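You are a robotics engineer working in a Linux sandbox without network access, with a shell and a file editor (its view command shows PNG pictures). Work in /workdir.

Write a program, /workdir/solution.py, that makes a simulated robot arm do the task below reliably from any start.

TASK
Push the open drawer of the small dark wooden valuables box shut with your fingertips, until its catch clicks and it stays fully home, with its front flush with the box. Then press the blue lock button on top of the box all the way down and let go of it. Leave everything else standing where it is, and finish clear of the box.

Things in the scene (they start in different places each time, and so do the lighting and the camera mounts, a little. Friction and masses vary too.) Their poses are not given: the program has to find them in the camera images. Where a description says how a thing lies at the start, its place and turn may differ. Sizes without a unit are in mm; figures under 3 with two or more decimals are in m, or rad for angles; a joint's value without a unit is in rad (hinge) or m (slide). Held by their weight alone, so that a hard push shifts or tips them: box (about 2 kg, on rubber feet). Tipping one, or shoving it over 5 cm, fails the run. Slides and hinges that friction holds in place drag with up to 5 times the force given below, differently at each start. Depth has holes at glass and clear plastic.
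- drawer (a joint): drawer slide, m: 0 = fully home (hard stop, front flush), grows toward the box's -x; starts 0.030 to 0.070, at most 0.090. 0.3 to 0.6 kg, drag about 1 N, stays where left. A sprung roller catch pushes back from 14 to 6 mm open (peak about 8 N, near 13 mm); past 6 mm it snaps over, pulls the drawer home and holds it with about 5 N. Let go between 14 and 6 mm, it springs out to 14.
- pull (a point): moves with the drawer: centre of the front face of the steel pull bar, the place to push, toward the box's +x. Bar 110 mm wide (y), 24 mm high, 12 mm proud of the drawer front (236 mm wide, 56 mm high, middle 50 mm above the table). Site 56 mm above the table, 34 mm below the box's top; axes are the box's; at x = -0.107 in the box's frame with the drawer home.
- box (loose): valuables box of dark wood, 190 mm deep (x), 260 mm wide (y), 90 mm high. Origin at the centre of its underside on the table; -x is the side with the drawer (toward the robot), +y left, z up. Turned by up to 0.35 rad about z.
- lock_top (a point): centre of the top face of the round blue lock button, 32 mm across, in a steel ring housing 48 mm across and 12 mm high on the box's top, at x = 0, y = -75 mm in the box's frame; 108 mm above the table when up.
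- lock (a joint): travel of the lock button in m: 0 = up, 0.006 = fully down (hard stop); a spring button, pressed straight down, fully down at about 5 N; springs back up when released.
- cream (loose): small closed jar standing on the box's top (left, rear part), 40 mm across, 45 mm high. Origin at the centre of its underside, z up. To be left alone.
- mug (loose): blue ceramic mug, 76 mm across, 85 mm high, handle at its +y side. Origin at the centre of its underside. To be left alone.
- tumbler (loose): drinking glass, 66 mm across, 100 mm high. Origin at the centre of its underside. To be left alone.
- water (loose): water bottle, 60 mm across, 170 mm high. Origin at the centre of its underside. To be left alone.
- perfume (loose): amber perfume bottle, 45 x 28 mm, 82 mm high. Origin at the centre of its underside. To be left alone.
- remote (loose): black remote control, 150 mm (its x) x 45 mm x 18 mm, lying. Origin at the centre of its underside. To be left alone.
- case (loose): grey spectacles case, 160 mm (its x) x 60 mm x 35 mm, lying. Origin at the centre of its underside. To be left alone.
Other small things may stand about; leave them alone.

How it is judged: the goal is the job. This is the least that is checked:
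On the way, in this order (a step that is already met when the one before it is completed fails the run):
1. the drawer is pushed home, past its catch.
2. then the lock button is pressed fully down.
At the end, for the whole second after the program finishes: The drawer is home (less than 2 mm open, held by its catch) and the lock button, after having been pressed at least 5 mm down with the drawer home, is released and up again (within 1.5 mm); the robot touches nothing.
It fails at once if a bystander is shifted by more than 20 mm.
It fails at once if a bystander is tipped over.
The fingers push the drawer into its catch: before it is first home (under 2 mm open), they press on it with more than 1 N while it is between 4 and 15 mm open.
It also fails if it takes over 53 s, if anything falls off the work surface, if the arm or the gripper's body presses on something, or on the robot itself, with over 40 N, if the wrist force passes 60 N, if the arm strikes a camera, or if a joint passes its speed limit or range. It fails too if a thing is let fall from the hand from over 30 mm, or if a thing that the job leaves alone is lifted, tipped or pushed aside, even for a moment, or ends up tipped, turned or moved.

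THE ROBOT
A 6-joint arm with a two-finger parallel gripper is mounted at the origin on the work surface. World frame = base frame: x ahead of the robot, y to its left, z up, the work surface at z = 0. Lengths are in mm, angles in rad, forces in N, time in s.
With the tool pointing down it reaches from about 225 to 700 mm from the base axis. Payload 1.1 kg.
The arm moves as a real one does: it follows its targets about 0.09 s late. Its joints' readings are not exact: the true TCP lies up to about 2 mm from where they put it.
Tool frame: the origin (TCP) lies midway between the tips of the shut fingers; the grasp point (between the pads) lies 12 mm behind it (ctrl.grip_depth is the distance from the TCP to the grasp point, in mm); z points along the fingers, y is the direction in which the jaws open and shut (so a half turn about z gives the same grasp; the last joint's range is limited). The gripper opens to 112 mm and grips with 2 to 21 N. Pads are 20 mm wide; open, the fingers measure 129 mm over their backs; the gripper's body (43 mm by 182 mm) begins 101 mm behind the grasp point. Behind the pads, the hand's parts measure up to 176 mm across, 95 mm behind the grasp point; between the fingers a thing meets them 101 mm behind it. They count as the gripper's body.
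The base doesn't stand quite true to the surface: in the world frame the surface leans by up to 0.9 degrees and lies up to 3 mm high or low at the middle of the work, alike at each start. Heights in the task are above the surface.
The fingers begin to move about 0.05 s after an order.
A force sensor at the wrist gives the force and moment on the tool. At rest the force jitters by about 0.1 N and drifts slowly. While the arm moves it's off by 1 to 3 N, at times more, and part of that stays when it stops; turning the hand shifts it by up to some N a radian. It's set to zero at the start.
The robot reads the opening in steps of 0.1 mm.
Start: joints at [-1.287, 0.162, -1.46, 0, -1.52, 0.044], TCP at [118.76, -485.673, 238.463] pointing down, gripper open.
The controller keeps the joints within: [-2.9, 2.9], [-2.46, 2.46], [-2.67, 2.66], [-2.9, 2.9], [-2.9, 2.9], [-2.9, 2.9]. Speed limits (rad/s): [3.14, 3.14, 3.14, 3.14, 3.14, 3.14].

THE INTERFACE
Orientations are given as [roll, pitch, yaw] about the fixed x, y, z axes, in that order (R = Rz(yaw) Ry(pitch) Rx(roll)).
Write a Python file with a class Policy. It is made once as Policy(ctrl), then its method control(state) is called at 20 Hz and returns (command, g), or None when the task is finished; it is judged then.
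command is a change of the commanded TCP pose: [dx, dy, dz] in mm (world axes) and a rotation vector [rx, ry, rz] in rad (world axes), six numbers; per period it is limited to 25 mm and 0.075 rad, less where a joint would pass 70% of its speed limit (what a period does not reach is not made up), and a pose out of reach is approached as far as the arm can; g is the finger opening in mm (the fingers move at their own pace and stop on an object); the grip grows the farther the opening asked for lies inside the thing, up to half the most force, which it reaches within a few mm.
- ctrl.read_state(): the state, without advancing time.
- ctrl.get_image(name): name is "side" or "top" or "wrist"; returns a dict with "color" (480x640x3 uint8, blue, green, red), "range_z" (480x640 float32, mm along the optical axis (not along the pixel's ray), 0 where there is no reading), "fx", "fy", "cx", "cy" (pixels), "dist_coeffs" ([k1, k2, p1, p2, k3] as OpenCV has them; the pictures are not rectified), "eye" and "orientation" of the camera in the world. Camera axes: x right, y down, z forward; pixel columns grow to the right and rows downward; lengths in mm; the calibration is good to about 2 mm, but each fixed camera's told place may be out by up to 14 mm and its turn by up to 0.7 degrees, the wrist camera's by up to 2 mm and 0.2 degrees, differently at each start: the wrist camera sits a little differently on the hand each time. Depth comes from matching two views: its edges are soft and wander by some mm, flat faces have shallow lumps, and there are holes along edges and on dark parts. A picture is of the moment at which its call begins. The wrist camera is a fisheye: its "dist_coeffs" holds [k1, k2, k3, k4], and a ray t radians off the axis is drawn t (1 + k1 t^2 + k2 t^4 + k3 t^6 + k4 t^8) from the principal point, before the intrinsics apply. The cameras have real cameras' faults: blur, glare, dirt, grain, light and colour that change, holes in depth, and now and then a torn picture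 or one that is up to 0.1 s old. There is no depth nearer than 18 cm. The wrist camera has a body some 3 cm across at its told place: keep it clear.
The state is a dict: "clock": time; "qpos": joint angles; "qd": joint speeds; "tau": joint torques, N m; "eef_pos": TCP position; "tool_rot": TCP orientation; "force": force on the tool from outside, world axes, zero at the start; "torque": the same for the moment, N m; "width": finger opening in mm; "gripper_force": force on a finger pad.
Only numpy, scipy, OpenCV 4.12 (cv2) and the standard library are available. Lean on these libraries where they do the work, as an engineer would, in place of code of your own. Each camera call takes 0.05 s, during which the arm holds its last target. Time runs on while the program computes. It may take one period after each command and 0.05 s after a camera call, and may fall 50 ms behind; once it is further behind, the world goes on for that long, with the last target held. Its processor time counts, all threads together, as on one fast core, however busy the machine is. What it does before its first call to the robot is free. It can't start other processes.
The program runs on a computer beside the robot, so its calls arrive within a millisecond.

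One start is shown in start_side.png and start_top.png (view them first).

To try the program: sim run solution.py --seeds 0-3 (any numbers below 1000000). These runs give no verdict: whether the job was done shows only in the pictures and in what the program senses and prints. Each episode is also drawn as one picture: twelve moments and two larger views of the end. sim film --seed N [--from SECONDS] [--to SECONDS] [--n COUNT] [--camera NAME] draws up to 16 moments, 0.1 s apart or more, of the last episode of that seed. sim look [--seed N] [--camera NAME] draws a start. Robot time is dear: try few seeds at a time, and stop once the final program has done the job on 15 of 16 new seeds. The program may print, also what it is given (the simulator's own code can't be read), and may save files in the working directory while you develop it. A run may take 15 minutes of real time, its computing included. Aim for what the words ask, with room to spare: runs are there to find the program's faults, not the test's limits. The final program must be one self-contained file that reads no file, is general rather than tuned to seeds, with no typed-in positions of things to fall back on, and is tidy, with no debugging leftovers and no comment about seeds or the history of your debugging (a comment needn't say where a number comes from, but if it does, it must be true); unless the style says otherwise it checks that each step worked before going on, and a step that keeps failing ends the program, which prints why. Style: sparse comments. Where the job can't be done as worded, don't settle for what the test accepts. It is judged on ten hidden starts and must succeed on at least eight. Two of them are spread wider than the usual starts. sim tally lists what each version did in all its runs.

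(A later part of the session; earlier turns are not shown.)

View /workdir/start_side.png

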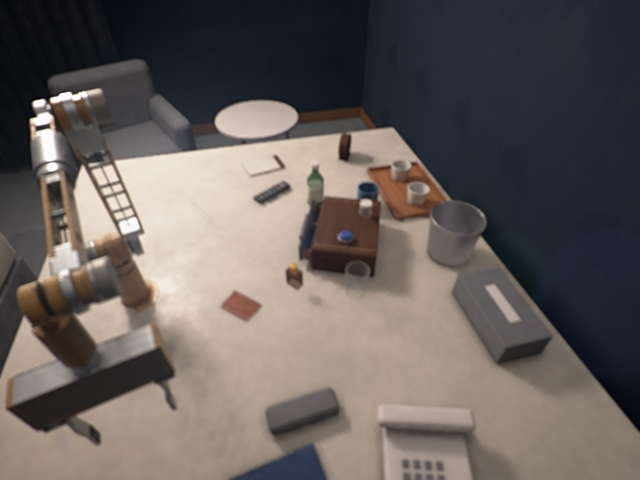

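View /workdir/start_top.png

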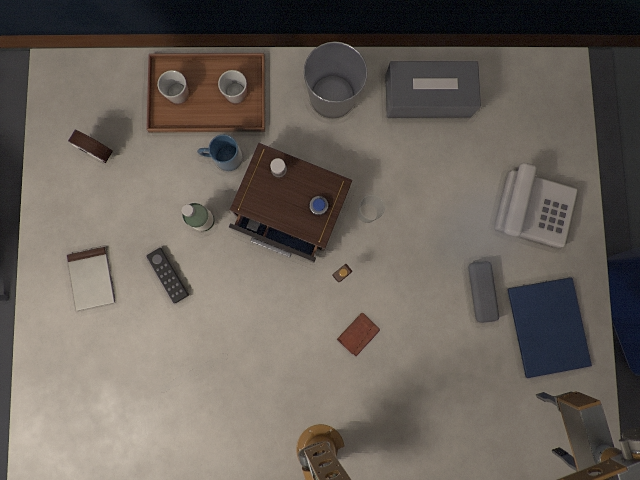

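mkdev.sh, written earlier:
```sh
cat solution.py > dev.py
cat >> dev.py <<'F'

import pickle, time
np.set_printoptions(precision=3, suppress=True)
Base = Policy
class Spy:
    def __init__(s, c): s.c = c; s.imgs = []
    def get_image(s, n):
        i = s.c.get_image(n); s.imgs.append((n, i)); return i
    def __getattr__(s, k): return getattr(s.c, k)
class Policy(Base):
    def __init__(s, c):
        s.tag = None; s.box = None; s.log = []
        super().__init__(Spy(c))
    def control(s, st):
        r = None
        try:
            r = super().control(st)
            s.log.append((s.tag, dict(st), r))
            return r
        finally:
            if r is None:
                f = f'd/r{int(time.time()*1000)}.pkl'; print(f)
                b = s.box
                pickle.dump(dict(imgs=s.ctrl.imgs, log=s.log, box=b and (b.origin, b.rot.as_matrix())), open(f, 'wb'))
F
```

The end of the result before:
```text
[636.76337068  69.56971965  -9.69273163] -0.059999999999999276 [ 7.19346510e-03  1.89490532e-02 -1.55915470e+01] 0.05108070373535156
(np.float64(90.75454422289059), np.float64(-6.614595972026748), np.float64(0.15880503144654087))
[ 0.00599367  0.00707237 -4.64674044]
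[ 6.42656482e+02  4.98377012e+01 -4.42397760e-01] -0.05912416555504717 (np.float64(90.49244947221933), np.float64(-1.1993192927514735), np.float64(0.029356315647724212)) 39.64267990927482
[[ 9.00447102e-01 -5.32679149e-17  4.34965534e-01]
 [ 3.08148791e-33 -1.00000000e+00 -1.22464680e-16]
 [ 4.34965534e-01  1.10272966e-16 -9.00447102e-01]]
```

```bash
cd /workdir; sh mkdev.sh; sim run dev.py --seeds 5,8
```

```text
seed 5: ran (21.45 s)
  peaks (forces smoothed over 0.04 s; joint_speed as a share of its limit): {'wrist_N': 11.44, 'joint_speed': 0.67}
  printed:
    top [710.023  50.029  -5.135] 0.06000000000000083
    [706.823  47.559   1.595] 0.05283144008679673 [ 0.007  0.009 -3.963] (np.float64(90.10680674309103), np.float64(-2.278022911704864), np.float64(0.03403034030340303)) 28.85157999984027 [ -0.805 -72.278 109.809]
    [706.798  47.19    1.562] 0.055268271572440686 [ 0.007  0.009 -3.951] (np.float64(90.08892837914699), np.float64(-2.1519595292179803), np.float64(0.032382108884841124)) 28.387198677058947 [  0.914 -74.644 110.022]
    [706.621  47.628   1.533] 0.05493952081493595 [ 0.007  0.009 -3.927] (np.float64(90.14849620986979), np.float64(-2.2259548492902335), np.float64(0.032561788936837976)) 28.411832206930157 [ -2.717 -73.501 110.162]
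    [706.232  47.435   1.419] 0.05882347947928301 (np.float64(90.05505780428126), np.float64(-1.5438306912235193), np.float64(0.03255273210430161)) -1.0476186791996298 [ -1.291 -73.423 110.129]
    [706.317  47.312   1.426] 0.0572267532681513 (np.float64(90.07877967195665), np.float64(-1.675093880335649), np.float64(0.03826768713832369)) -1.523459976926162 [ -0.233 -73.966 110.305]
    d/r1799221349746.pkl
seed 8: ran (23.76 s, 0.06 s of it while the program computed)
  peaks (forces smoothed over 0.04 s; joint_speed as a share of its limit): {'wrist_N': 11.28, 'joint_speed': 0.59}
  printed:
    top [634.027 148.448   6.791] 0.5800000000000013
    [628.968 156.175   1.343] 0.5785434230138002 [ 0.006  0.008 -3.367] (np.float64(90.16635346443763), np.float64(-2.046599380861616), np.float64(0.028880116351547892)) 60.782050580258954 [  1.122 -72.997 109.796]
    [628.98  156.361   1.336] 0.5778729707176349 [ 0.005  0.008 -3.296] (np.float64(90.18023070750831), np.float64(-2.070173032215453), np.float64(0.024947145877378434)) 60.92612287111186 [ -0.569 -74.46  110.11 ]
    [629.116 156.053   1.315] 0.5784885130730612 [ 0.006  0.008 -3.368] (np.float64(90.20363492963666), np.float64(-2.1529641147101697), np.float64(0.03251168720781981)) 61.16561428184954 [  1.456 -71.694 110.13 ]
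    [641.795 165.684   1.307] 0.5768678135421182 (np.float64(90.21628998951003), np.float64(-1.8422104546790008), np.float64(0.031737089201877934)) 10.675865976561326 [  0.316 -72.391 109.323]
    [641.955 165.256   1.301] 0.5761102154475507 (np.float64(90.20684499152064), np.float64(-1.7512512454470703), np.float64(0.022358111981654882)) 10.350661217309721 [ -0.579 -72.948 109.744]
    d/r1799221353484.pkl
seed 5 drawn, picture: /workdir/pics/film_3_5.png
seed 8 drawn, picture: /workdir/pics/film_3_8.png
2 run
```

```bash
cd /workdir; cat > lg.py <<'E'
import pickle,sys,numpy as np
np.set_printoptions(precision=1,suppress=True,linewidth=150)
D=pickle.load(open(sys.argv[1],'rb'));o,R=D['box'];k=int(sys.argv[3]) if len(sys.argv)>3 else 2
L=[l for l in D['log'] if l[0]==sys.argv[2]]
f0=L[0][1]['force'];c=L[0][1]['eef_pos'].copy()
for i,(t,s,r) in enumerate(L):
    if i%k==0: print('%.2f'%s['clock'],(s['eef_pos']-o)@R,'lag',(c-s['eef_pos'])@R,'F',(s['force']-f0)@R)
    c+=r[0][:3]
E
python3 lg.py d/r1799221349746.pkl push; python3 lg.py d/r1799221353484.pkl push;python3 lg.py d/r1799221349746.pkl press
```

View /workdir/pics/film_3_8.png

```text
6.40 [-166.3   -0.1   51.1] lag [0. 0. 0.] F [0. 0. 0.]
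6.50 [-166.5   -0.1   50.3] lag [2.7 0.  0.8] F [ 0.5 -0.2  0.2]
6.60 [-165.8   -0.1   48.7] lag [ 4.4 -0.   2.4] F [-0.2 -0.1 -0.4]
6.70 [-162.6    0.2   49.4] lag [ 3.7 -0.3  1.7] F [-0.1  0.   0.4]
6.80 [-159.4    0.5   50.1] lag [ 3.1 -0.6  1. ] F [-0.2 -0.3 -0.2]
6.90 [-156.5    0.5   50.5] lag [ 2.7 -0.6  0.6] F [-0.2 -0.1 -0.5]
7.00 [-153.8    0.4   50.7] lag [ 2.5 -0.5  0.4] F [-0.  -0.  -0.2]
7.10 [-151.2    0.2   50.8] lag [ 2.3 -0.3  0.3] F [-0.3 -0.3 -0.1]
7.20 [-148.6    0.1   50.9] lag [ 2.3 -0.1  0.2] F [-0.5  0.   0. ]
7.30 [-146.7   -0.    50.7] lag [ 2.9 -0.1  0.4] F [-2.2 -0.1  1.3]
7.40 [-144.1    0.    50.7] lag [ 2.8 -0.1  0.4] F [-2.2 -0.4  1.5]
7.50 [-141.5    0.    50.7] lag [ 2.7 -0.1  0.4] F [-1.9  0.2  1.4]
7.60 [-138.9    0.    50.7] lag [ 2.6 -0.1  0.3] F [-2.3  0.2  1. ]
7.70 [-136.8    0.1   50.7] lag [ 1.  -0.2  0.3] F [-2.1  0.1  1. ]
7.80 [-135.9    0.1   50.7] lag [ 0.8 -0.2  0.3] F [-2.3  0.5  1.2]
7.90 [-135.3    0.1   50.8] lag [ 0.8 -0.2  0.3] F [-2.2  0.6  1. ]
8.00 [-134.7    0.1   50.8] lag [ 0.8 -0.2  0.3] F [-2.1  0.6  0.8]
8.10 [-134.1    0.1   50.8] lag [ 0.8 -0.2  0.3] F [-2.2  0.8  0.9]
8.20 [-133.5    0.1   50.8] lag [ 0.8 -0.2  0.3] F [-2.3  0.8  0.9]
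8.30 [-132.9    0.1   50.8] lag [ 0.8 -0.2  0.3] F [-2.2  0.8  0.9]
8.40 [-132.3    0.1   50.8] lag [ 0.8 -0.2  0.3] F [-2.1  0.8  0.6]
8.50 [-131.7    0.1   50.8] lag [ 0.7 -0.1  0.3] F [-2.1  1.   0.7]
8.60 [-131.1    0.1   50.8] lag [ 0.7 -0.1  0.3] F [-2.1  1.2  0.8]
8.70 [-130.5    0.    50.8] lag [ 0.7 -0.1  0.3] F [-1.9  0.9  0.7]
8.80 [-129.9    0.    50.8] lag [ 0.7 -0.1  0.3] F [-2.1  1.1  0.7]
8.90 [-129.5    0.1   50.8] lag [ 1.  -0.1  0.3] F [-3.1  1.   1.4]
9.00 [-129.2    0.1   50.7] lag [ 1.2 -0.1  0.4] F [-4.3  1.1  2.2]
9.10 [-128.9    0.1   50.7] lag [ 1.5 -0.2  0.4] F [-5.9  1.3  3.3]
9.20 [-128.6    0.1   50.6] lag [ 1.9 -0.2  0.4] F [-6.8  1.4  4.3]
9.30 [-128.4    0.1   50.6] lag [ 2.3 -0.2  0.5] F [-7.9  1.4  5.4]
9.40 [-128.     0.1   50.6] lag [ 2.5 -0.2  0.5] F [-8.1  1.4  5.3]
9.50 [-127.2    0.1   50.6] lag [ 2.3 -0.2  0.5] F [-7.5  1.2  4.7]
9.60 [-126.4    0.1   50.6] lag [ 2.1 -0.2  0.4] F [-6.6  1.1  4.2]
9.70 [-125.6    0.1   50.7] lag [ 1.8 -0.2  0.4] F [-5.7  1.4  3.4]
9.80 [-124.7    0.1   50.7] lag [ 1.5 -0.2  0.4] F [-4.9  1.2  2.7]
9.90 [-123.7    0.1   50.7] lag [ 1.2 -0.2  0.3] F [-4.1  1.6  2. ]
10.00 [-122.8    0.1   50.8] lag [ 0.8 -0.2  0.3] F [-3.1  1.4  1.1]
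10.10 [-121.8    0.1   50.8] lag [ 0.5 -0.2  0.2] F [-2.1  1.5  0.4]
10.20 [-120.9   -0.2   50.9] lag [0.1 0.1 0.1] F [-1.1  0.9 -0.4]
10.30 [-119.7   -0.8   51.4] lag [-0.4  0.7 -0.4] F [-0.2 -0.2 -0.5]
10.40 [-118.5   -1.1   52.1] lag [-1.  1. -1.] F [-0.1 -0.1 -0.1]
10.50 [-118.3   -1.1   51.9] lag [-0.6  1.  -0.8] F [-0.1  0.2 -0.1]
10.60 [-118.2   -1.    51.5] lag [-0.1  0.9 -0.4] F [-0.2 -0.1 -0.2]
10.70 [-117.9   -1.    51.3] lag [ 0.2  0.9 -0.2] F [-0.2 -0.2 -0. ]
10.80 [-117.5   -0.9   51.1] lag [ 0.3  0.8 -0.1] F [-0.1 -0.1  0. ]
10.90 [-117.    -0.9   51.1] lag [0.5 0.8 0. ] F [-0.3 -0.1  0.1]
11.00 [-116.4   -0.8   51. ] lag [0.5 0.7 0.1] F [-0.1 -0.1 -0. ]
11.10 [-116.    -0.6   50.9] lag [0.7 0.6 0.1] F [-0.6 -0.2  0.3]
11.20 [-115.9   -0.6   50.8] lag [1.2 0.6 0.2] F [-2.2 -0.3  1.6]
11.30 [-115.8   -0.6   50.8] lag [1.6 0.6 0.3] F [-4.4 -0.2  3.3]
11.40 [-115.7   -0.6   50.7] lag [2.1 0.6 0.4] F [-6.6 -0.2  4.9]
11.50 [-115.6   -0.6   50.7] lag [2.7 0.6 0.4] F [-8.4 -0.4  6.3]
11.60 [-115.6   -0.6   50.6] lag [2.6 0.6 0.4] F [-9.3 -0.2  7. ]
11.70 [-115.6   -0.6   50.6] lag [2.6 0.6 0.4] F [-9.1 -0.3  7. ]
6.45 [-199.6   -0.5   50.8] lag [0. 0. 0.] F [0. 0. 0.]
6.55 [-199.7   -0.4   50.2] lag [ 2.6 -0.1  0.6] F [-0.1 -0.3  0. ]
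6.65 [-199.1    0.3   48.6] lag [ 4.6 -0.8  2.2] F [-0.3  0.1 -0.3]
6.75 [-196.2    0.1   49. ] lag [ 4.1 -0.6  1.8] F [ 0.2  0.1 -0.2]
6.85 [-192.9   -0.1   49.7] lag [ 3.3 -0.3  1.1] F [-0.3  0.1 -0.2]
6.95 [-189.9   -0.3   50.2] lag [ 2.8 -0.2  0.7] F [ 0.   0.1 -0. ]
7.05 [-187.1   -0.3   50.4] lag [ 2.5 -0.2  0.4] F [ 0.3  0.3 -0.4]
7.15 [-184.5   -0.3   50.6] lag [ 2.4 -0.2  0.3] F [-0.1  0.1 -0. ]
7.25 [-181.9   -0.3   50.6] lag [ 2.3 -0.2  0.2] F [-0.2 -0.1 -0.5]
7.35 [-179.3   -0.3   50.7] lag [ 2.2 -0.2  0.2] F [-0.2  0.  -0.4]
7.45 [-178.4   -0.7   50.1] lag [3.8 0.2 0.7] F [-3.5  1.7  2.2]
7.55 [-176.6   -1.    49.8] lag [4.5 0.5 1.1] F [-3.6  1.6  2.4]
7.65 [-173.7   -0.9   49.8] lag [4.1 0.4 1. ] F [-3.4  1.7  1.6]
7.75 [-170.7   -0.9   49.9] lag [3.6 0.4 0.9] F [-3.1  0.9  1.2]
7.85 [-167.9   -0.8   49.9] lag [3.3 0.3 0.9] F [-3.4  0.7  0.7]
7.95 [-165.2   -0.8   50. ] lag [3.1 0.3 0.9] F [-3.5  0.1  0.2]
8.05 [-162.5   -0.7   50. ] lag [3.  0.3 0.8] F [-3.3 -0.2 -0.1]
8.15 [-160.    -0.7   50.1] lag [2.9 0.2 0.8] F [-3.6 -0.6 -0.4]
8.25 [-157.4   -0.6   50.1] lag [2.8 0.1 0.7] F [-3.5 -0.6 -1. ]
8.35 [-154.9   -0.6   50.1] lag [2.8 0.1 0.7] F [-3.1 -0.8 -1.1]
8.45 [-152.3   -0.6   50.2] lag [2.7 0.1 0.7] F [-3.4 -0.7 -1.3]
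8.55 [-149.8   -0.6   50.2] lag [2.7 0.1 0.6] F [-3.3 -1.1 -1.4]
8.65 [-147.3   -0.6   50.2] lag [2.7 0.1 0.6] F [-3.3 -1.1 -1.7]
8.75 [-144.7   -0.5   50.3] lag [2.6 0.  0.6] F [-3.2 -1.  -1.9]
8.85 [-142.2   -0.5   50.3] lag [2.6 0.  0.5] F [-3.2 -1.4 -2.3]
8.95 [-139.7   -0.5   50.3] lag [ 2.6 -0.   0.5] F [-3.  -1.8 -2.3]
9.05 [-137.6   -0.4   50.4] lag [ 1.1 -0.1  0.4] F [-3.  -1.7 -2.5]
9.15 [-136.7   -0.4   50.4] lag [ 0.8 -0.1  0.4] F [-3.1 -1.8 -2.5]
9.25 [-136.1   -0.4   50.5] lag [ 0.8 -0.1  0.4] F [-3.3 -1.5 -2.6]
9.35 [-135.5   -0.4   50.5] lag [ 0.8 -0.1  0.4] F [-3.2 -1.5 -2.7]
9.45 [-134.9   -0.4   50.5] lag [ 0.8 -0.1  0.3] F [-3.4 -1.5 -2.8]
9.55 [-134.3   -0.4   50.5] lag [ 0.8 -0.1  0.3] F [-3.3 -1.3 -2.9]
9.65 [-133.7   -0.4   50.5] lag [ 0.8 -0.1  0.3] F [-3.4 -1.5 -2.8]
9.75 [-133.    -0.3   50.6] lag [ 0.7 -0.1  0.3] F [-3.1 -1.8 -2.9]
9.85 [-132.4   -0.3   50.6] lag [ 0.7 -0.1  0.3] F [-3.3 -1.7 -2.9]
9.95 [-131.8   -0.3   50.6] lag [ 0.7 -0.2  0.2] F [-3.1 -1.7 -2.7]
10.05 [-131.2   -0.3   50.6] lag [ 0.7 -0.2  0.2] F [-3.3 -1.5 -3. ]
10.15 [-130.6   -0.3   50.6] lag [ 0.7 -0.2  0.2] F [-3.4 -1.6 -3. ]
10.25 [-130.    -0.3   50.6] lag [ 0.7 -0.2  0.2] F [-3.2 -1.6 -2.8]
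10.35 [-129.3   -0.3   50.6] lag [ 0.7 -0.2  0.2] F [-3.2 -1.7 -2.9]
10.45 [-128.7   -0.3   50.6] lag [ 0.7 -0.2  0.2] F [-3.3 -1.6 -2.9]
10.55 [-128.1   -0.3   50.7] lag [ 0.6 -0.2  0.2] F [-3.3 -1.5 -3. ]
10.65 [-127.5   -0.3   50.7] lag [ 0.6 -0.2  0.2] F [-3.2 -1.5 -2.8]
10.75 [-127.1   -0.3   50.6] lag [ 0.8 -0.2  0.2] F [-3.9 -1.5 -2.4]
10.85 [-126.8   -0.3   50.5] lag [ 1.1 -0.2  0.3] F [-5.2 -1.3 -1.6]
10.95 [-126.5   -0.3   50.5] lag [ 1.4 -0.2  0.4] F [-6.3 -1.1 -0.6]
11.05 [-126.3   -0.4   50.4] lag [ 1.8 -0.1  0.4] F [-7.5 -0.8  0.4]
11.15 [-125.6   -0.3   50.5] lag [ 1.7 -0.2  0.4] F [-6.2 -0.4 -0.6]
11.25 [-125.    -0.2   50.5] lag [ 1.7 -0.3  0.4] F [-6.7 -0.4 -0.2]
11.35 [-124.4   -0.1   50.5] lag [ 1.7 -0.4  0.4] F [-6.6 -0.5 -0.4]
11.45 [-123.8   -0.    50.5] lag [ 1.7 -0.4  0.4] F [-6.7 -0.2 -0.4]
11.55 [-123.2    0.    50.5] lag [ 1.7 -0.5  0.4] F [-6.8 -0.5 -0.3]
11.65 [-122.6    0.1   50.5] lag [ 1.7 -0.6  0.4] F [-6.7 -0.5 -0.3]
11.75 [-122.     0.1   50.5] lag [ 1.7 -0.6  0.4] F [-6.8 -0.4  0. ]
11.85 [-121.4    0.2   50.5] lag [ 1.7 -0.6  0.4] F [-6.8 -0.3  0. ]
11.95 [-120.8    0.2   50.5] lag [ 1.7 -0.7  0.4] F [-6.8 -0.4  0. ]
12.05 [-120.2    0.2   50.5] lag [ 1.7 -0.7  0.4] F [-6.9 -0.4 -0.1]
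12.15 [-119.6    0.3   50.5] lag [ 1.7 -0.7  0.4] F [-7.1 -0.1  0.1]
12.25 [-119.     0.3   50.5] lag [ 1.7 -0.8  0.4] F [-6.9 -0.4  0.2]
12.35 [-118.4    0.3   50.5] lag [ 1.7 -0.8  0.4] F [-6.7 -0.   0.4]
12.45 [-117.8    0.3   50.5] lag [ 1.7 -0.8  0.4] F [-6.9 -0.3  0.4]
12.55 [-117.2    0.3   50.5] lag [ 1.7 -0.8  0.4] F [-6.9 -0.1  0.1]
12.65 [-116.6    0.4   50.5] lag [ 1.7 -0.9  0.4] F [-7.  -0.2  0.3]
12.75 [-116.     0.4   50.5] lag [ 1.7 -0.9  0.4] F [-6.8 -0.2  0.2]
12.85 [-115.4    0.4   50.5] lag [ 1.8 -0.9  0.4] F [-6.9 -0.2  0.2]
12.95 [-114.9    0.4   50.5] lag [ 1.8 -0.9  0.4] F [-6.8 -0.   0.1]
13.05 [-114.3    0.4   50.5] lag [ 1.8 -0.9  0.4] F [-6.8 -0.2  0. ]
13.15 [-113.7    0.4   50.5] lag [ 1.8 -0.9  0.4] F [-6.7 -0.1  0.2]
13.25 [-113.1    0.5   50.5] lag [ 1.8 -0.9  0.4] F [-6.8 -0.   0. ]
13.35 [-112.5    0.5   50.5] lag [ 1.8 -1.   0.4] F [-6.9 -0.2  0.1]
13.45 [-111.9    0.5   50.5] lag [ 1.8 -1.   0.4] F [-6.9 -0.2  0.3]
13.55 [-111.3    0.5   50.5] lag [ 1.8 -1.   0.4] F [-6.8 -0.3  0.2]
13.65 [-110.7    0.5   50.5] lag [ 1.8 -1.   0.4] F [-6.9  0.1  0.3]
13.75 [-110.1    0.5   50.5] lag [ 1.8 -1.   0.3] F [-7.   0.1  0.3]
13.85 [-109.5    0.5   50.5] lag [ 1.5 -1.   0.3] F [-6.7  0.1  0.4]
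13.95 [-109.3    0.5   50.5] lag [ 1.3 -1.   0.3] F [-6.7  0.1  0.1]
14.05 [-109.3    0.5   50.5] lag [ 1.3 -1.   0.3] F [-6.9  0.   0.2]
15.95 [ -0.5 -72.3 119.8] lag [0. 0. 0.] F [0. 0. 0.]
16.05 [ -0.7 -72.5 119.7] lag [ 0.2  0.2 -0.5] F [ 0.1 -0.1  0. ]
16.15 [ -0.9 -72.6 119.2] lag [ 0.4  0.3 -0.6] F [ 0.1 -0.3  0.2]
16.25 [ -0.9 -72.6 118.7] lag [ 0.4  0.3 -0.7] F [ 0.2 -0.3 -0.1]
16.35 [ -0.8 -72.6 118. ] lag [ 0.4  0.3 -0.6] F [ 0.2 -0.3  0.1]
16.45 [ -0.9 -72.7 117.2] lag [ 0.4  0.3 -0.4] F [ 0.4 -0.2  0. ]
16.55 [ -0.9 -72.7 116.5] lag [ 0.4  0.3 -0.3] F [ 0.3 -0.3  0. ]
16.65 [ -0.9 -72.7 115.9] lag [ 0.4  0.3 -0.2] F [0.2 0.  0.2]
16.75 [ -0.9 -72.7 115.3] lag [ 0.4  0.3 -0.2] F [ 0.1 -0.2  0.3]
16.85 [ -0.9 -72.7 114.7] lag [ 0.3  0.3 -0.2] F [ 0.  -0.2  0.2]
16.95 [ -0.9 -72.7 114.1] lag [ 0.3  0.3 -0.2] F [ 0.1 -0.2  0.3]
17.05 [ -0.9 -72.7 113.5] lag [ 0.3  0.3 -0.2] F [ 0.1 -0.3  0.2]
17.15 [ -0.9 -72.7 112.9] lag [ 0.3  0.3 -0.2] F [ 0.3 -0.4  0.3]
17.25 [ -0.9 -72.7 112.7] lag [ 0.3  0.3 -0.6] F [ 0.1 -0.1  1.4]
17.35 [ -0.9 -72.7 112.5] lag [ 0.3  0.3 -1.1] F [ 0.1 -0.   1.6]
17.45 [ -0.9 -72.7 112. ] lag [ 0.3  0.3 -1.2] F [ 0.  -0.1  1.7]
17.55 [ -0.9 -72.7 111.6] lag [ 0.3  0.3 -1.3] F [-0.  -0.1  2.1]
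17.65 [ -0.9 -72.7 111.1] lag [ 0.3  0.3 -1.4] F [-0.2  0.   2.2]
17.75 [ -0.9 -72.7 110.4] lag [ 0.3  0.3 -1.3] F [0.2 0.1 2.3]
17.85 [ -0.9 -72.7 109.8] lag [ 0.3  0.3 -1.3] F [-0.  -0.1  2.9]
17.95 [ -0.9 -72.7 109.1] lag [ 0.3  0.3 -1.3] F [ 0.2 -0.   3.3]
18.05 [ -0.9 -72.7 108.5] lag [ 0.3  0.3 -1.3] F [0.3 0.2 3.8]
18.15 [ -0.9 -72.7 107.9] lag [ 0.3  0.3 -1.3] F [-0.  -0.1  4.1]
18.25 [ -0.9 -72.7 107.3] lag [ 0.3  0.3 -1.2] F [-0.1  0.1  4.3]
18.35 [ -0.9 -72.7 106.6] lag [ 0.3  0.3 -1.2] F [-0.2  0.4  5. ]
18.45 [ -0.8 -72.7 106.5] lag [ 0.2  0.3 -1.7] F [-0.8  0.4  6.3]
18.55 [ -0.8 -72.7 106.5] lag [ 0.2  0.3 -2.2] F [-1.1  0.6  7.3]
18.65 [ -0.8 -72.7 106.4] lag [ 0.2  0.3 -2.8] F [-1.7  0.5  8.5]
18.75 [ -0.8 -72.7 106.4] lag [ 0.2  0.3 -3.4] F [-2.2  0.6  9.3]
18.85 [ -0.8 -72.7 106.4] lag [ 0.2  0.3 -3.9] F [-2.7  0.8 10.5]
18.95 [ -0.8 -72.7 106.3] lag [ 0.2  0.3 -3.9] F [-3.1  0.9 11.1]
19.05 [ -0.8 -72.7 106.4] lag [ 0.2  0.3 -3.9] F [-3.1  0.8 11.1]
19.15 [ -0.8 -72.7 106.4] lag [ 0.2  0.3 -3.9] F [-3.1  0.9 11.1]
19.25 [ -0.8 -72.7 106.4] lag [ 0.2  0.3 -3.9] F [-3.1  0.8 11.1]
```

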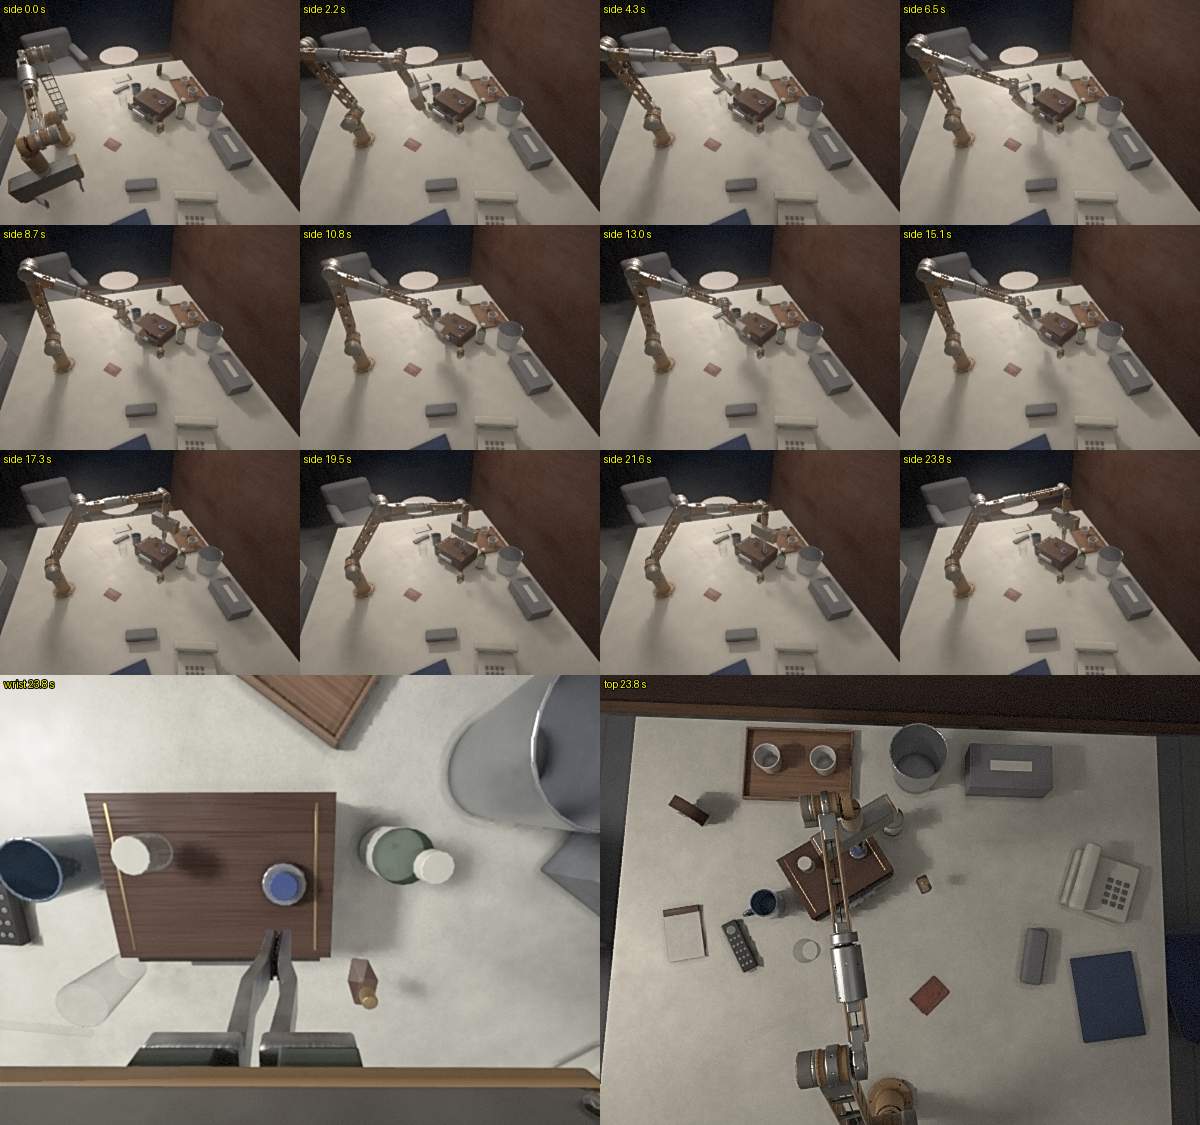

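```bash
cd /workdir; cat > t1.py <<'E'
import pickle,numpy as np,cv2,solution as S
np.set_printoptions(precision=2,suppress=True,linewidth=150)
D=pickle.load(open('d/r1799221349746.pkl','rb'));o,R=D['box']
c=D['log'][0][1]['eef_pos'].copy()
for i,(t,s,r) in enumerate(D['log']):
    if t is None and (i%4==0 or not r[0].any()) and (s['clock']<6.5 or 14<s['clock']<16.2): print('%.2f'%s['clock'],s['eef_pos'],c-s['eef_pos'],s['qd'],s['force'])
    c+=r[0][:3]
rows=[]
for f in ('d/r1799221349746.pkl','d/r1799221353484.pkl'):
  D=pickle.load(open(f,'rb'));o,R=D['box'];row=[]
  for k in (1,4):
    im=D['imgs'][k][1];v=S.View(im,True);b=S.fit_box(v,S.Box(o[0],o[1],np.arctan2(R[1,0],R[0,0]),v.plane));p=b.local(v.points)
    can=np.full((480,640,3),255,np.uint8)
    for x in range(-200,-40,10): cv2.line(can,((x+200)*4,0),((x+200)*4,480),(200,200,200))
    for z in range(0,120,10): cv2.line(can,(0,479-z*4),(640,479-z*4),(200,200,200))
    for m,col in ((np.abs(p[:,1])<45,(0,0,255)),(np.abs(np.abs(p[:,1])-85)<20,(255,0,0))):
        for x,y,z in p[m]: cv2.circle(can,(int((x+200)*4),int(479-z*4)),1,col,-1)
    row+=[cv2.convertScaleAbs(im['color'],alpha=1.8),can]
  rows+=[np.hstack(row[:2]),np.hstack(row[2:])]
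cv2.imwrite('m.png',np.vstack(rows))
E
python3 t1.py
```

View /workdir/m.png

```text
0.00 [ 120.09 -482.62  235.48] [0. 0. 0.] [-0.    0.   -0.   -0.01  0.   -0.  ] [0. 0. 0.]
0.25 [ 120.94 -482.7   237.17] [ 3.65  5.11 -1.66] [ 0.03 -0.08 -0.06  0.    0.09 -0.01] [-0.01 -0.77  0.03]
0.45 [ 128.43 -473.63  238.35] [ 9.46 10.93 -2.76] [ 0.17 -0.2  -0.21  0.05  0.07 -0.01] [-0.25 -0.24  0.2 ]
0.65 [ 147.27 -451.76  238.74] [12.24 13.23 -3.  ] [ 0.28 -0.3  -0.31  0.07  0.05 -0.06] [ 0.18 -0.06  0.08]
0.85 [ 173.51 -422.29  239.04] [15.08 16.29 -3.11] [ 0.39 -0.36 -0.36  0.08  0.14 -0.05] [ 0.49 -0.4  -0.52]
1.05 [ 206.32 -385.62  239.37] [17.71 19.27 -3.2 ] [ 0.52 -0.38 -0.36  0.08  0.16 -0.01] [-1.33 -0.1   0.18]
1.25 [ 244.65 -342.71  239.69] [19.81 21.59 -3.25] [ 0.67 -0.35 -0.32  0.06  0.18  0.06] [-1.01 -0.06  0.42]
1.45 [ 287.36 -294.92  239.98] [20.98 22.87 -3.24] [ 0.8  -0.26 -0.24  0.02  0.22  0.13] [ 0.53 -0.65 -0.33]
1.65 [ 333.12 -243.23  240.21] [20.84 22.21 -3.17] [ 0.85 -0.12 -0.14 -0.05  0.26  0.18] [-0.18  0.54 -0.4 ]
1.85 [ 378.28 -192.03  240.54] [21.31 22.05 -3.19] [ 0.83 -0.   -0.03 -0.08  0.3   0.16] [ 0.61 -0.55 -1.16]
2.05 [ 420.72 -141.34  239.45] [22.74 20.44 -1.81] [ 0.74  0.17  0.05 -0.1   0.3   0.1 ] [ 0.61 -0.39  0.16]
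2.25 [461.89 -94.43 239.19] [22.   18.76 -1.28] [ 0.6   0.25  0.16 -0.1   0.28  0.02] [-1.15 -0.55  0.06]
2.45 [499.2  -52.36 239.4 ] [20.14 16.33 -1.26] [ 0.46  0.29  0.21 -0.08  0.23 -0.05] [-0.58 -1.1   0.29]
2.65 [530.83 -16.7  239.57] [17.59 13.2  -1.23] [ 0.33  0.27  0.21 -0.06  0.18 -0.09] [-0.43 -0.38  0.4 ]
2.85 [557.36  10.34 240.55] [12.68 10.34 -2.07] [ 0.2   0.24  0.21 -0.04  0.14 -0.1 ] [-0.32 -0.34 -0.41]
3.05 [576.07  27.85 241.13] [ 7.28  7.71 -2.56] [ 0.11  0.15  0.13 -0.02  0.07 -0.07] [-0.28 -0.63 -0.79]
3.25 [585.05  36.36 241.28] [ 2.79  4.23 -2.69] [ 0.03  0.05  0.04 -0.    0.02 -0.02] [-0.46 -0.43  0.05]
3.30 [585.82  37.04 241.33] [ 2.01  3.56 -2.73] [ 0.01  0.02  0.02 -0.    0.01 -0.01] [-0.56 -0.55  0.12]
3.35 [586.16  37.26 241.38] [ 1.67  3.33 -2.78] [ 0.    0.01  0.01 -0.    0.01 -0.  ] [-0.54 -0.58 -0.27]
3.40 [586.3   37.3  241.44] [ 1.53  3.3  -2.84] [-0.  0.  0. -0.  0.  0.] [-0.62 -0.72 -0.37]
3.45 [586.37  37.29 241.5 ] [ 1.47  3.3  -2.9 ] [ 0.  0.  0.  0.  0. -0.] [-0.65 -0.81 -0.4 ]
3.50 [586.41  37.3  241.54] [ 1.43  3.29 -2.94] [-0. -0.  0.  0.  0. -0.] [-0.54 -0.76 -0.53]
3.55 [586.43  37.3  241.55] [ 1.41  3.29 -2.95] [ 0.  0. -0. -0.  0. -0.] [-0.57 -0.79 -0.55]
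3.65 [586.46  37.31 241.58] [ 1.38  3.29 -2.98] [ 0. -0.  0.  0.  0.  0.] [-0.61 -0.6  -0.56]
3.75 [586.48  37.31 241.6 ] [ 1.36  3.29 -3.  ] [-0.  0.  0.  0.  0. -0.] [-0.57 -0.67 -0.43]
4.00 [585.56  37.57 239.8 ] [ -9.32   2.89 -14.04] [ 0.01 -0.14 -0.31 -0.01  0.17  0.03] [ 0.85 -0.46  0.65]
4.20 [559.43  36.85 210.25] [-12.55   3.28 -17.  ] [ 0.04 -0.28 -0.65 -0.02  0.32  0.06] [-0.74 -0.73 -0.16]
4.30 [546.54  37.52 196.02] [-5.08  2.54 -8.77] [ 0.02 -0.15 -0.38 -0.02  0.18  0.04] [-1.65 -0.19 -0.46]
4.35 [543.16  37.31 192.24] [-1.71  2.76 -4.99] [ 0.01 -0.08 -0.2  -0.01  0.11  0.02] [-0.61 -0.41 -0.54]
4.40 [541.87  37.3  190.88] [-0.41  2.77 -3.63] [ 0.   -0.04 -0.07 -0.01  0.06  0.01] [-0.3  -0.58 -0.38]
4.45 [541.6   37.25 190.82] [-0.15  2.82 -3.57] [ 0.   -0.02 -0.02 -0.    0.02  0.01] [-0.21 -0.35 -0.01]
4.50 [541.49  37.22 190.97] [-0.04  2.85 -3.72] [-0.   -0.01 -0.01 -0.    0.01  0.  ] [-0.22 -0.43 -0.09]
4.55 [541.32  37.2  191.  ] [ 0.13  2.87 -3.75] [ 0.   -0.01 -0.01  0.    0.    0.  ] [-0.26 -0.6  -0.06]
4.60 [541.13  37.17 190.95] [ 0.33  2.9  -3.7 ] [ 0.   -0.01 -0.01 -0.    0.    0.  ] [-0.22 -0.61 -0.07]
4.80 [540.76  37.11 188.17] [  0.69   3.02 -10.23] [-0.    0.   -0.1  -0.    0.13  0.01] [-0.51 -0.54 -0.39]
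5.00 [540.52  37.15 169.27] [  0.93   3.15 -16.77] [ 0.    0.12 -0.22 -0.01  0.32  0.02] [-0.88 -0.21 -0.38]
5.20 [540.3   37.35 137.04] [  1.14   3.18 -19.31] [ 0.    0.18 -0.25 -0.02  0.43  0.03] [-0.12 -0.62 -0.01]
5.40 [540.09  37.55 101.08] [  1.34   3.21 -18.1 ] [ 0.    0.22 -0.21 -0.03  0.43  0.04] [-0.18 -0.31 -0.65]
5.60 [539.8   37.71  70.56] [  1.62   3.22 -13.02] [ 0.    0.19 -0.13 -0.03  0.31  0.04] [ 0.21 -0.51 -0.79]
5.80 [539.77  37.83  53.6 ] [ 1.65  3.16 -5.38] [-0.    0.07 -0.04 -0.01  0.1   0.01] [-0.53 -0.82 -0.34]
5.85 [539.82  37.86  52.12] [ 1.6   3.14 -3.89] [-0.    0.03 -0.01 -0.    0.05  0.01] [-0.25 -0.79 -0.06]
5.90 [539.99  37.89  51.62] [ 1.43  3.1  -3.4 ] [-0.    0.01 -0.   -0.    0.02  0.  ] [-0.44 -0.56 -0.25]
5.95 [540.21  37.93  51.6 ] [ 1.21  3.06 -3.38] [-0.    0.    0.   -0.    0.01  0.  ] [-0.4  -0.48 -0.16]
6.00 [540.23  37.94  51.56] [ 1.19  3.05 -3.33] [-0.  0. -0.  0.  0.  0.] [-0.41 -0.51 -0.14]
6.05 [540.24  37.95  51.54] [ 1.17  3.04 -3.31] [ 0.  0. -0.  0.  0. -0.] [-0.25 -0.39 -0.25]
6.10 [540.24  37.96  51.52] [ 1.18  3.04 -3.29] [-0.  0. -0. -0.  0.  0.] [-0.44 -0.35 -0.14]
6.15 [540.23  37.96  51.48] [ 1.19  3.03 -3.26] [ 0.  0. -0. -0.  0. -0.] [-0.36 -0.44 -0.14]
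6.20 [540.22  37.96  51.44] [ 1.2   3.03 -3.22] [-0.  0. -0.  0.  0. -0.] [-0.48 -0.49 -0.22]
6.25 [540.21  37.96  51.41] [ 1.21  3.03 -3.18] [ 0.  0. -0.  0.  0.  0.] [-0.29 -0.46 -0.25]
6.30 [540.2   37.96  51.38] [ 1.22  3.03 -3.15] [-0.  0.  0.  0. -0. -0.] [-0.42 -0.49 -0.18]
6.35 [540.2   37.96  51.35] [ 1.22  3.03 -3.13] [-0.  0. -0. -0. -0.  0.] [-0.29 -0.53 -0.21]
14.10 [593.81  21.04 196.98] [24.92 -7.65 -8.3 ] [-0.27  1.2   1.48  0.12 -1.02 -0.31] [-2.15  0.58 -0.11]
14.30 [652.66  -3.63 189.57] [24.11 -7.55 -8.91] [-0.21  1.52  2.08  0.01 -1.39 -0.2 ] [ 0.51 -0.03 -0.22]
14.50 [701.18 -26.41 180.8 ] [ 8.47  1.32 -4.68] [-0.14  1.    1.48 -0.02 -0.98 -0.08] [ 1.34 -0.8   0.05]
14.55 [706.91 -30.99 178.93] [ 4.23  5.27 -3.02] [-0.07  0.69  1.02 -0.01 -0.62 -0.04] [ 1.26 -1.96  0.31]
14.60 [710.03 -32.27 177.53] [ 1.11  6.55 -1.62] [-0.01  0.35  0.53  0.   -0.33 -0.03] [ 0.88 -0.94 -0.39]
14.65 [711.22 -32.58 177.18] [-0.08  6.86 -1.27] [-0.    0.13  0.22 -0.   -0.16 -0.01] [ 0.52 -0.52 -0.2 ]
14.70 [711.28 -32.57 177.8 ] [-0.14  6.85 -1.89] [ 0.01  0.03  0.09 -0.01 -0.08 -0.  ] [-0.08 -0.61 -0.12]
14.75 [711.14 -32.35 178.71] [ 0.    6.63 -2.8 ] [ 0.01 -0.    0.03 -0.01 -0.05 -0.  ] [-0.1  -0.56  0.11]
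14.80 [710.97 -31.9  179.31] [ 0.17  6.18 -3.39] [ 0.02 -0.    0.01 -0.   -0.02 -0.  ] [-0.23 -0.86  0.22]
14.90 [710.57 -30.25 179.32] [ 0.54  4.62 -5.17] [ 0.03 -0.   -0.   -0.   -0.01 -0.  ] [-0.17 -0.82 -0.24]
15.10 [711.28 -25.96 161.72] [ -0.65   1.92 -20.09] [ 0.   -0.   -0.42  0.    0.42  0.  ] [0.04 0.06 0.17]
15.30 [710.33 -24.15 128.21] [ -0.05   1.31 -10.72] [ 0.01  0.02 -0.22  0.    0.22  0.  ] [-0.32 -0.86 -1.16]
15.35 [710.02 -24.05 123.85] [ 0.26  1.2  -6.37] [ 0.    0.01 -0.12 -0.01  0.12 -0.  ] [ 0.05 -0.5  -1.18]
15.40 [709.83 -24.23 122.05] [ 0.45  1.38 -4.57] [-0.   -0.   -0.04 -0.01  0.04  0.  ] [-0.03 -0.77 -0.62]
15.45 [709.93 -24.26 121.78] [ 0.35  1.41 -4.3 ] [ 0.   -0.   -0.01 -0.    0.02  0.  ] [-0.02 -0.59  0.03]
15.50 [710.   -24.24 121.61] [ 0.28  1.39 -4.12] [-0.   -0.   -0.01  0.    0.   -0.  ] [-0.13 -0.64  0.04]
15.55 [709.87 -24.3  121.45] [ 0.41  1.45 -3.96] [ 0.  0. -0.  0.  0.  0.] [-0.05 -0.61  0.  ]
15.60 [709.78 -24.23 121.34] [ 0.5   1.38 -3.85] [ 0.   -0.   -0.01  0.   -0.    0.  ] [-0.01 -0.33 -0.12]
15.70 [709.57 -24.53 121.09] [ 0.71  1.68 -3.6 ] [-0.01 -0.   -0.   -0.   -0.    0.  ] [-0.06 -0.73 -0.16]
15.75 [709.48 -24.79 120.99] [ 0.8   1.94 -3.5 ] [-0.01 -0.   -0.   -0.   -0.   -0.  ] [-0.19 -0.54 -0.01]
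15.80 [709.41 -25.04 120.9 ] [ 0.87  2.19 -3.42] [-0.   -0.   -0.   -0.01 -0.    0.  ] [ 0.05 -0.53 -0.07]
15.85 [709.35 -25.29 120.85] [ 0.93  2.45 -3.36] [-0.01 -0.   -0.    0.    0.    0.  ] [ 0.06 -0.56  0.03]
15.90 [709.3 -25.5 120.8] [ 0.98  2.65 -3.31] [-0.  0.  0.  0.  0. -0.] [-0.22 -0.58 -0.01]
Traceback (most recent call last):
  File "/workdir/t1.py", line 7, in <module>
    c+=r[0][:3]
       ~^^^
TypeError: 'NoneType' object is not subscriptable
```

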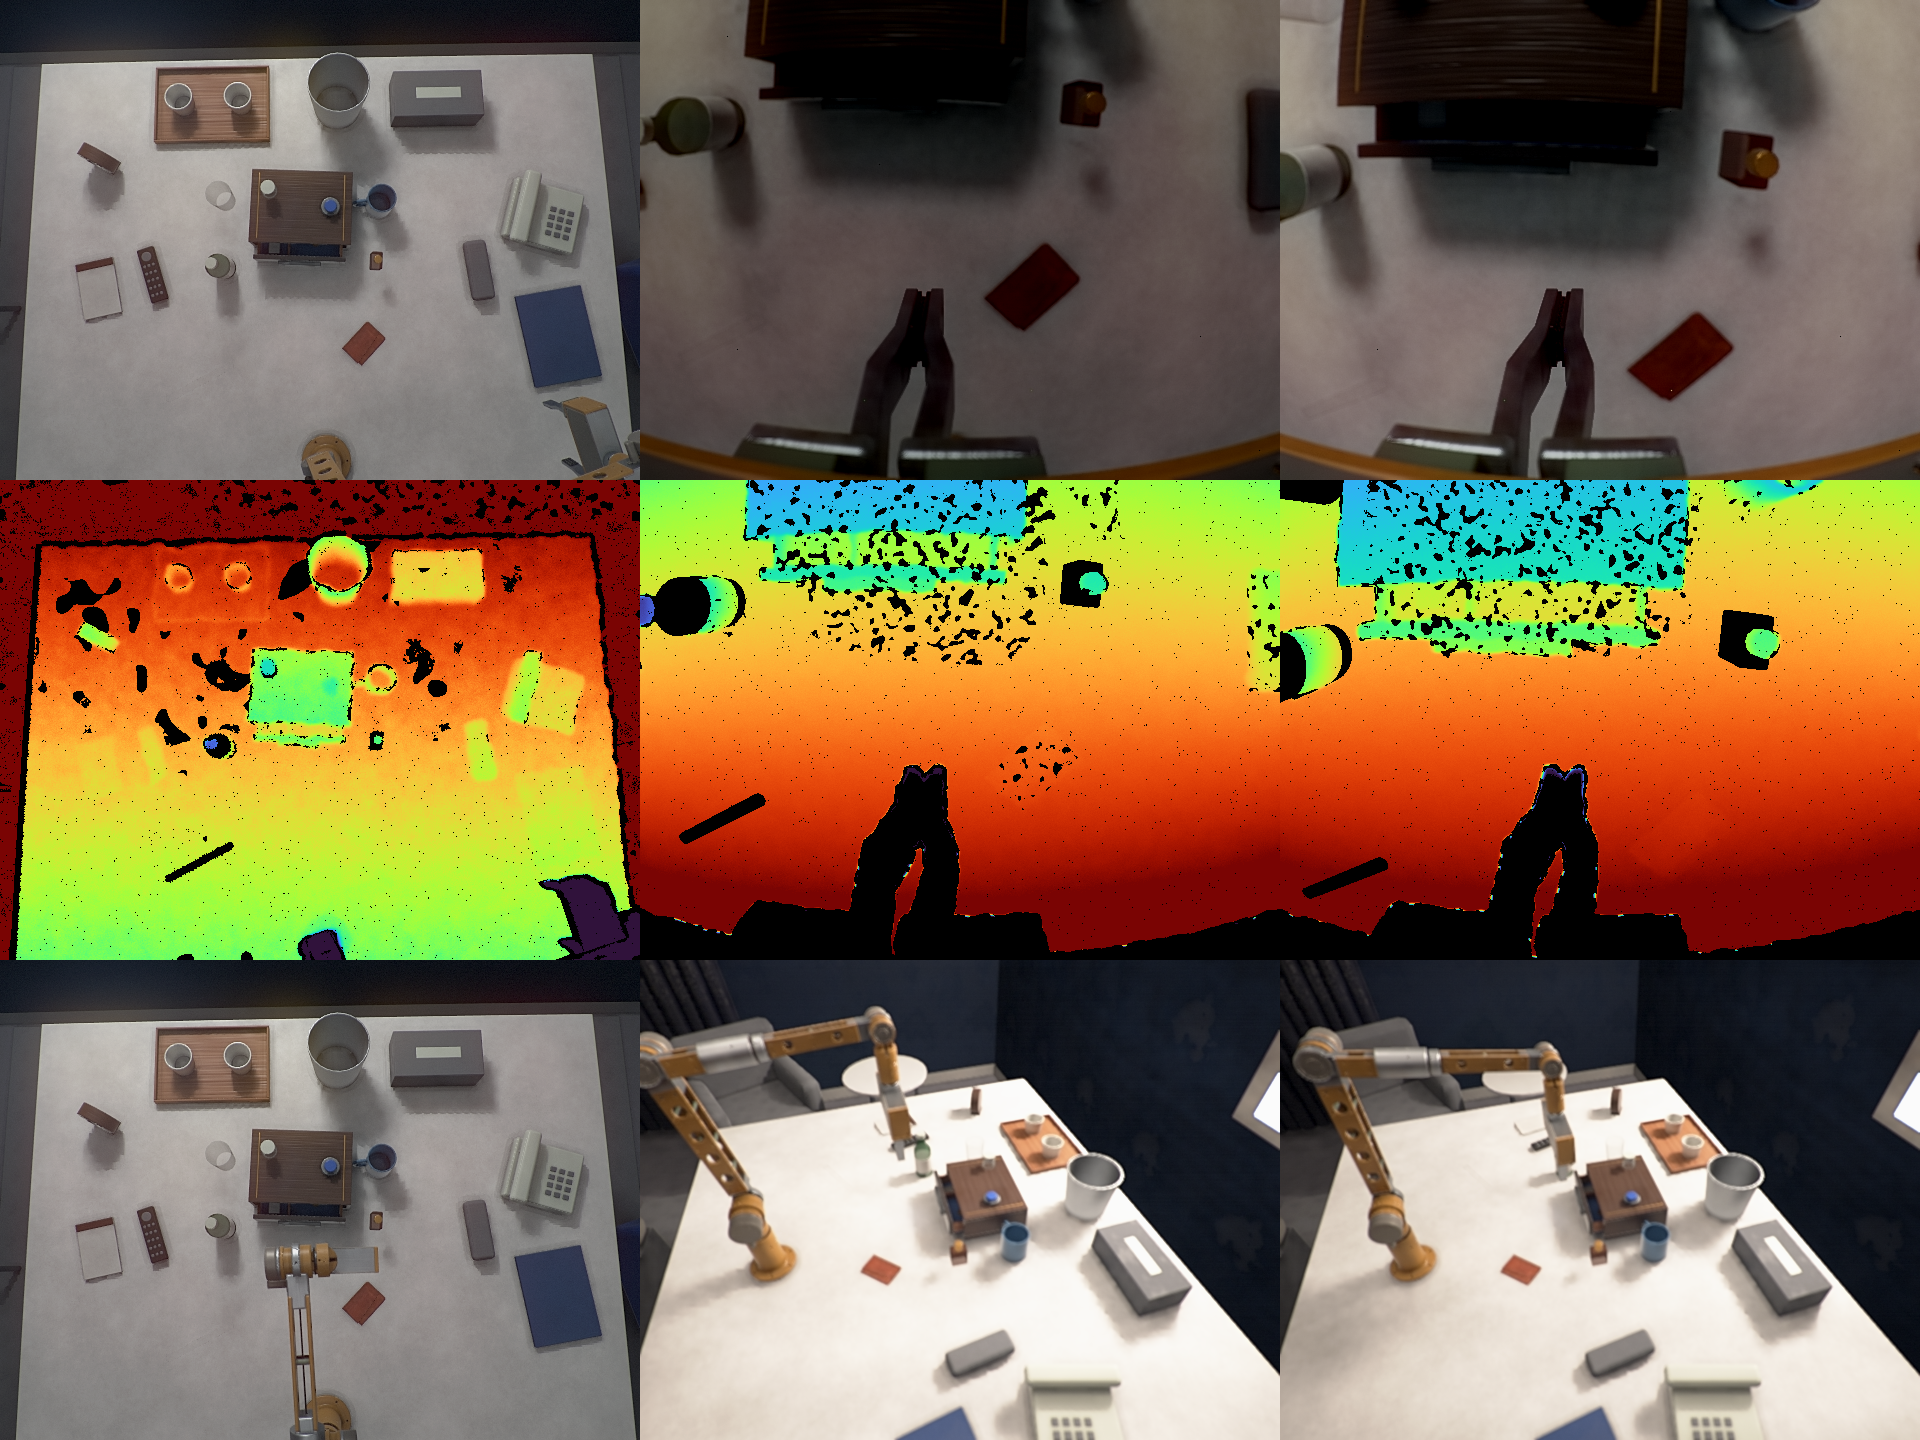

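```bash
cd /workdir; sed -i '4,7d' t1.py; python3 t1.py
```

View /workdir/m.png

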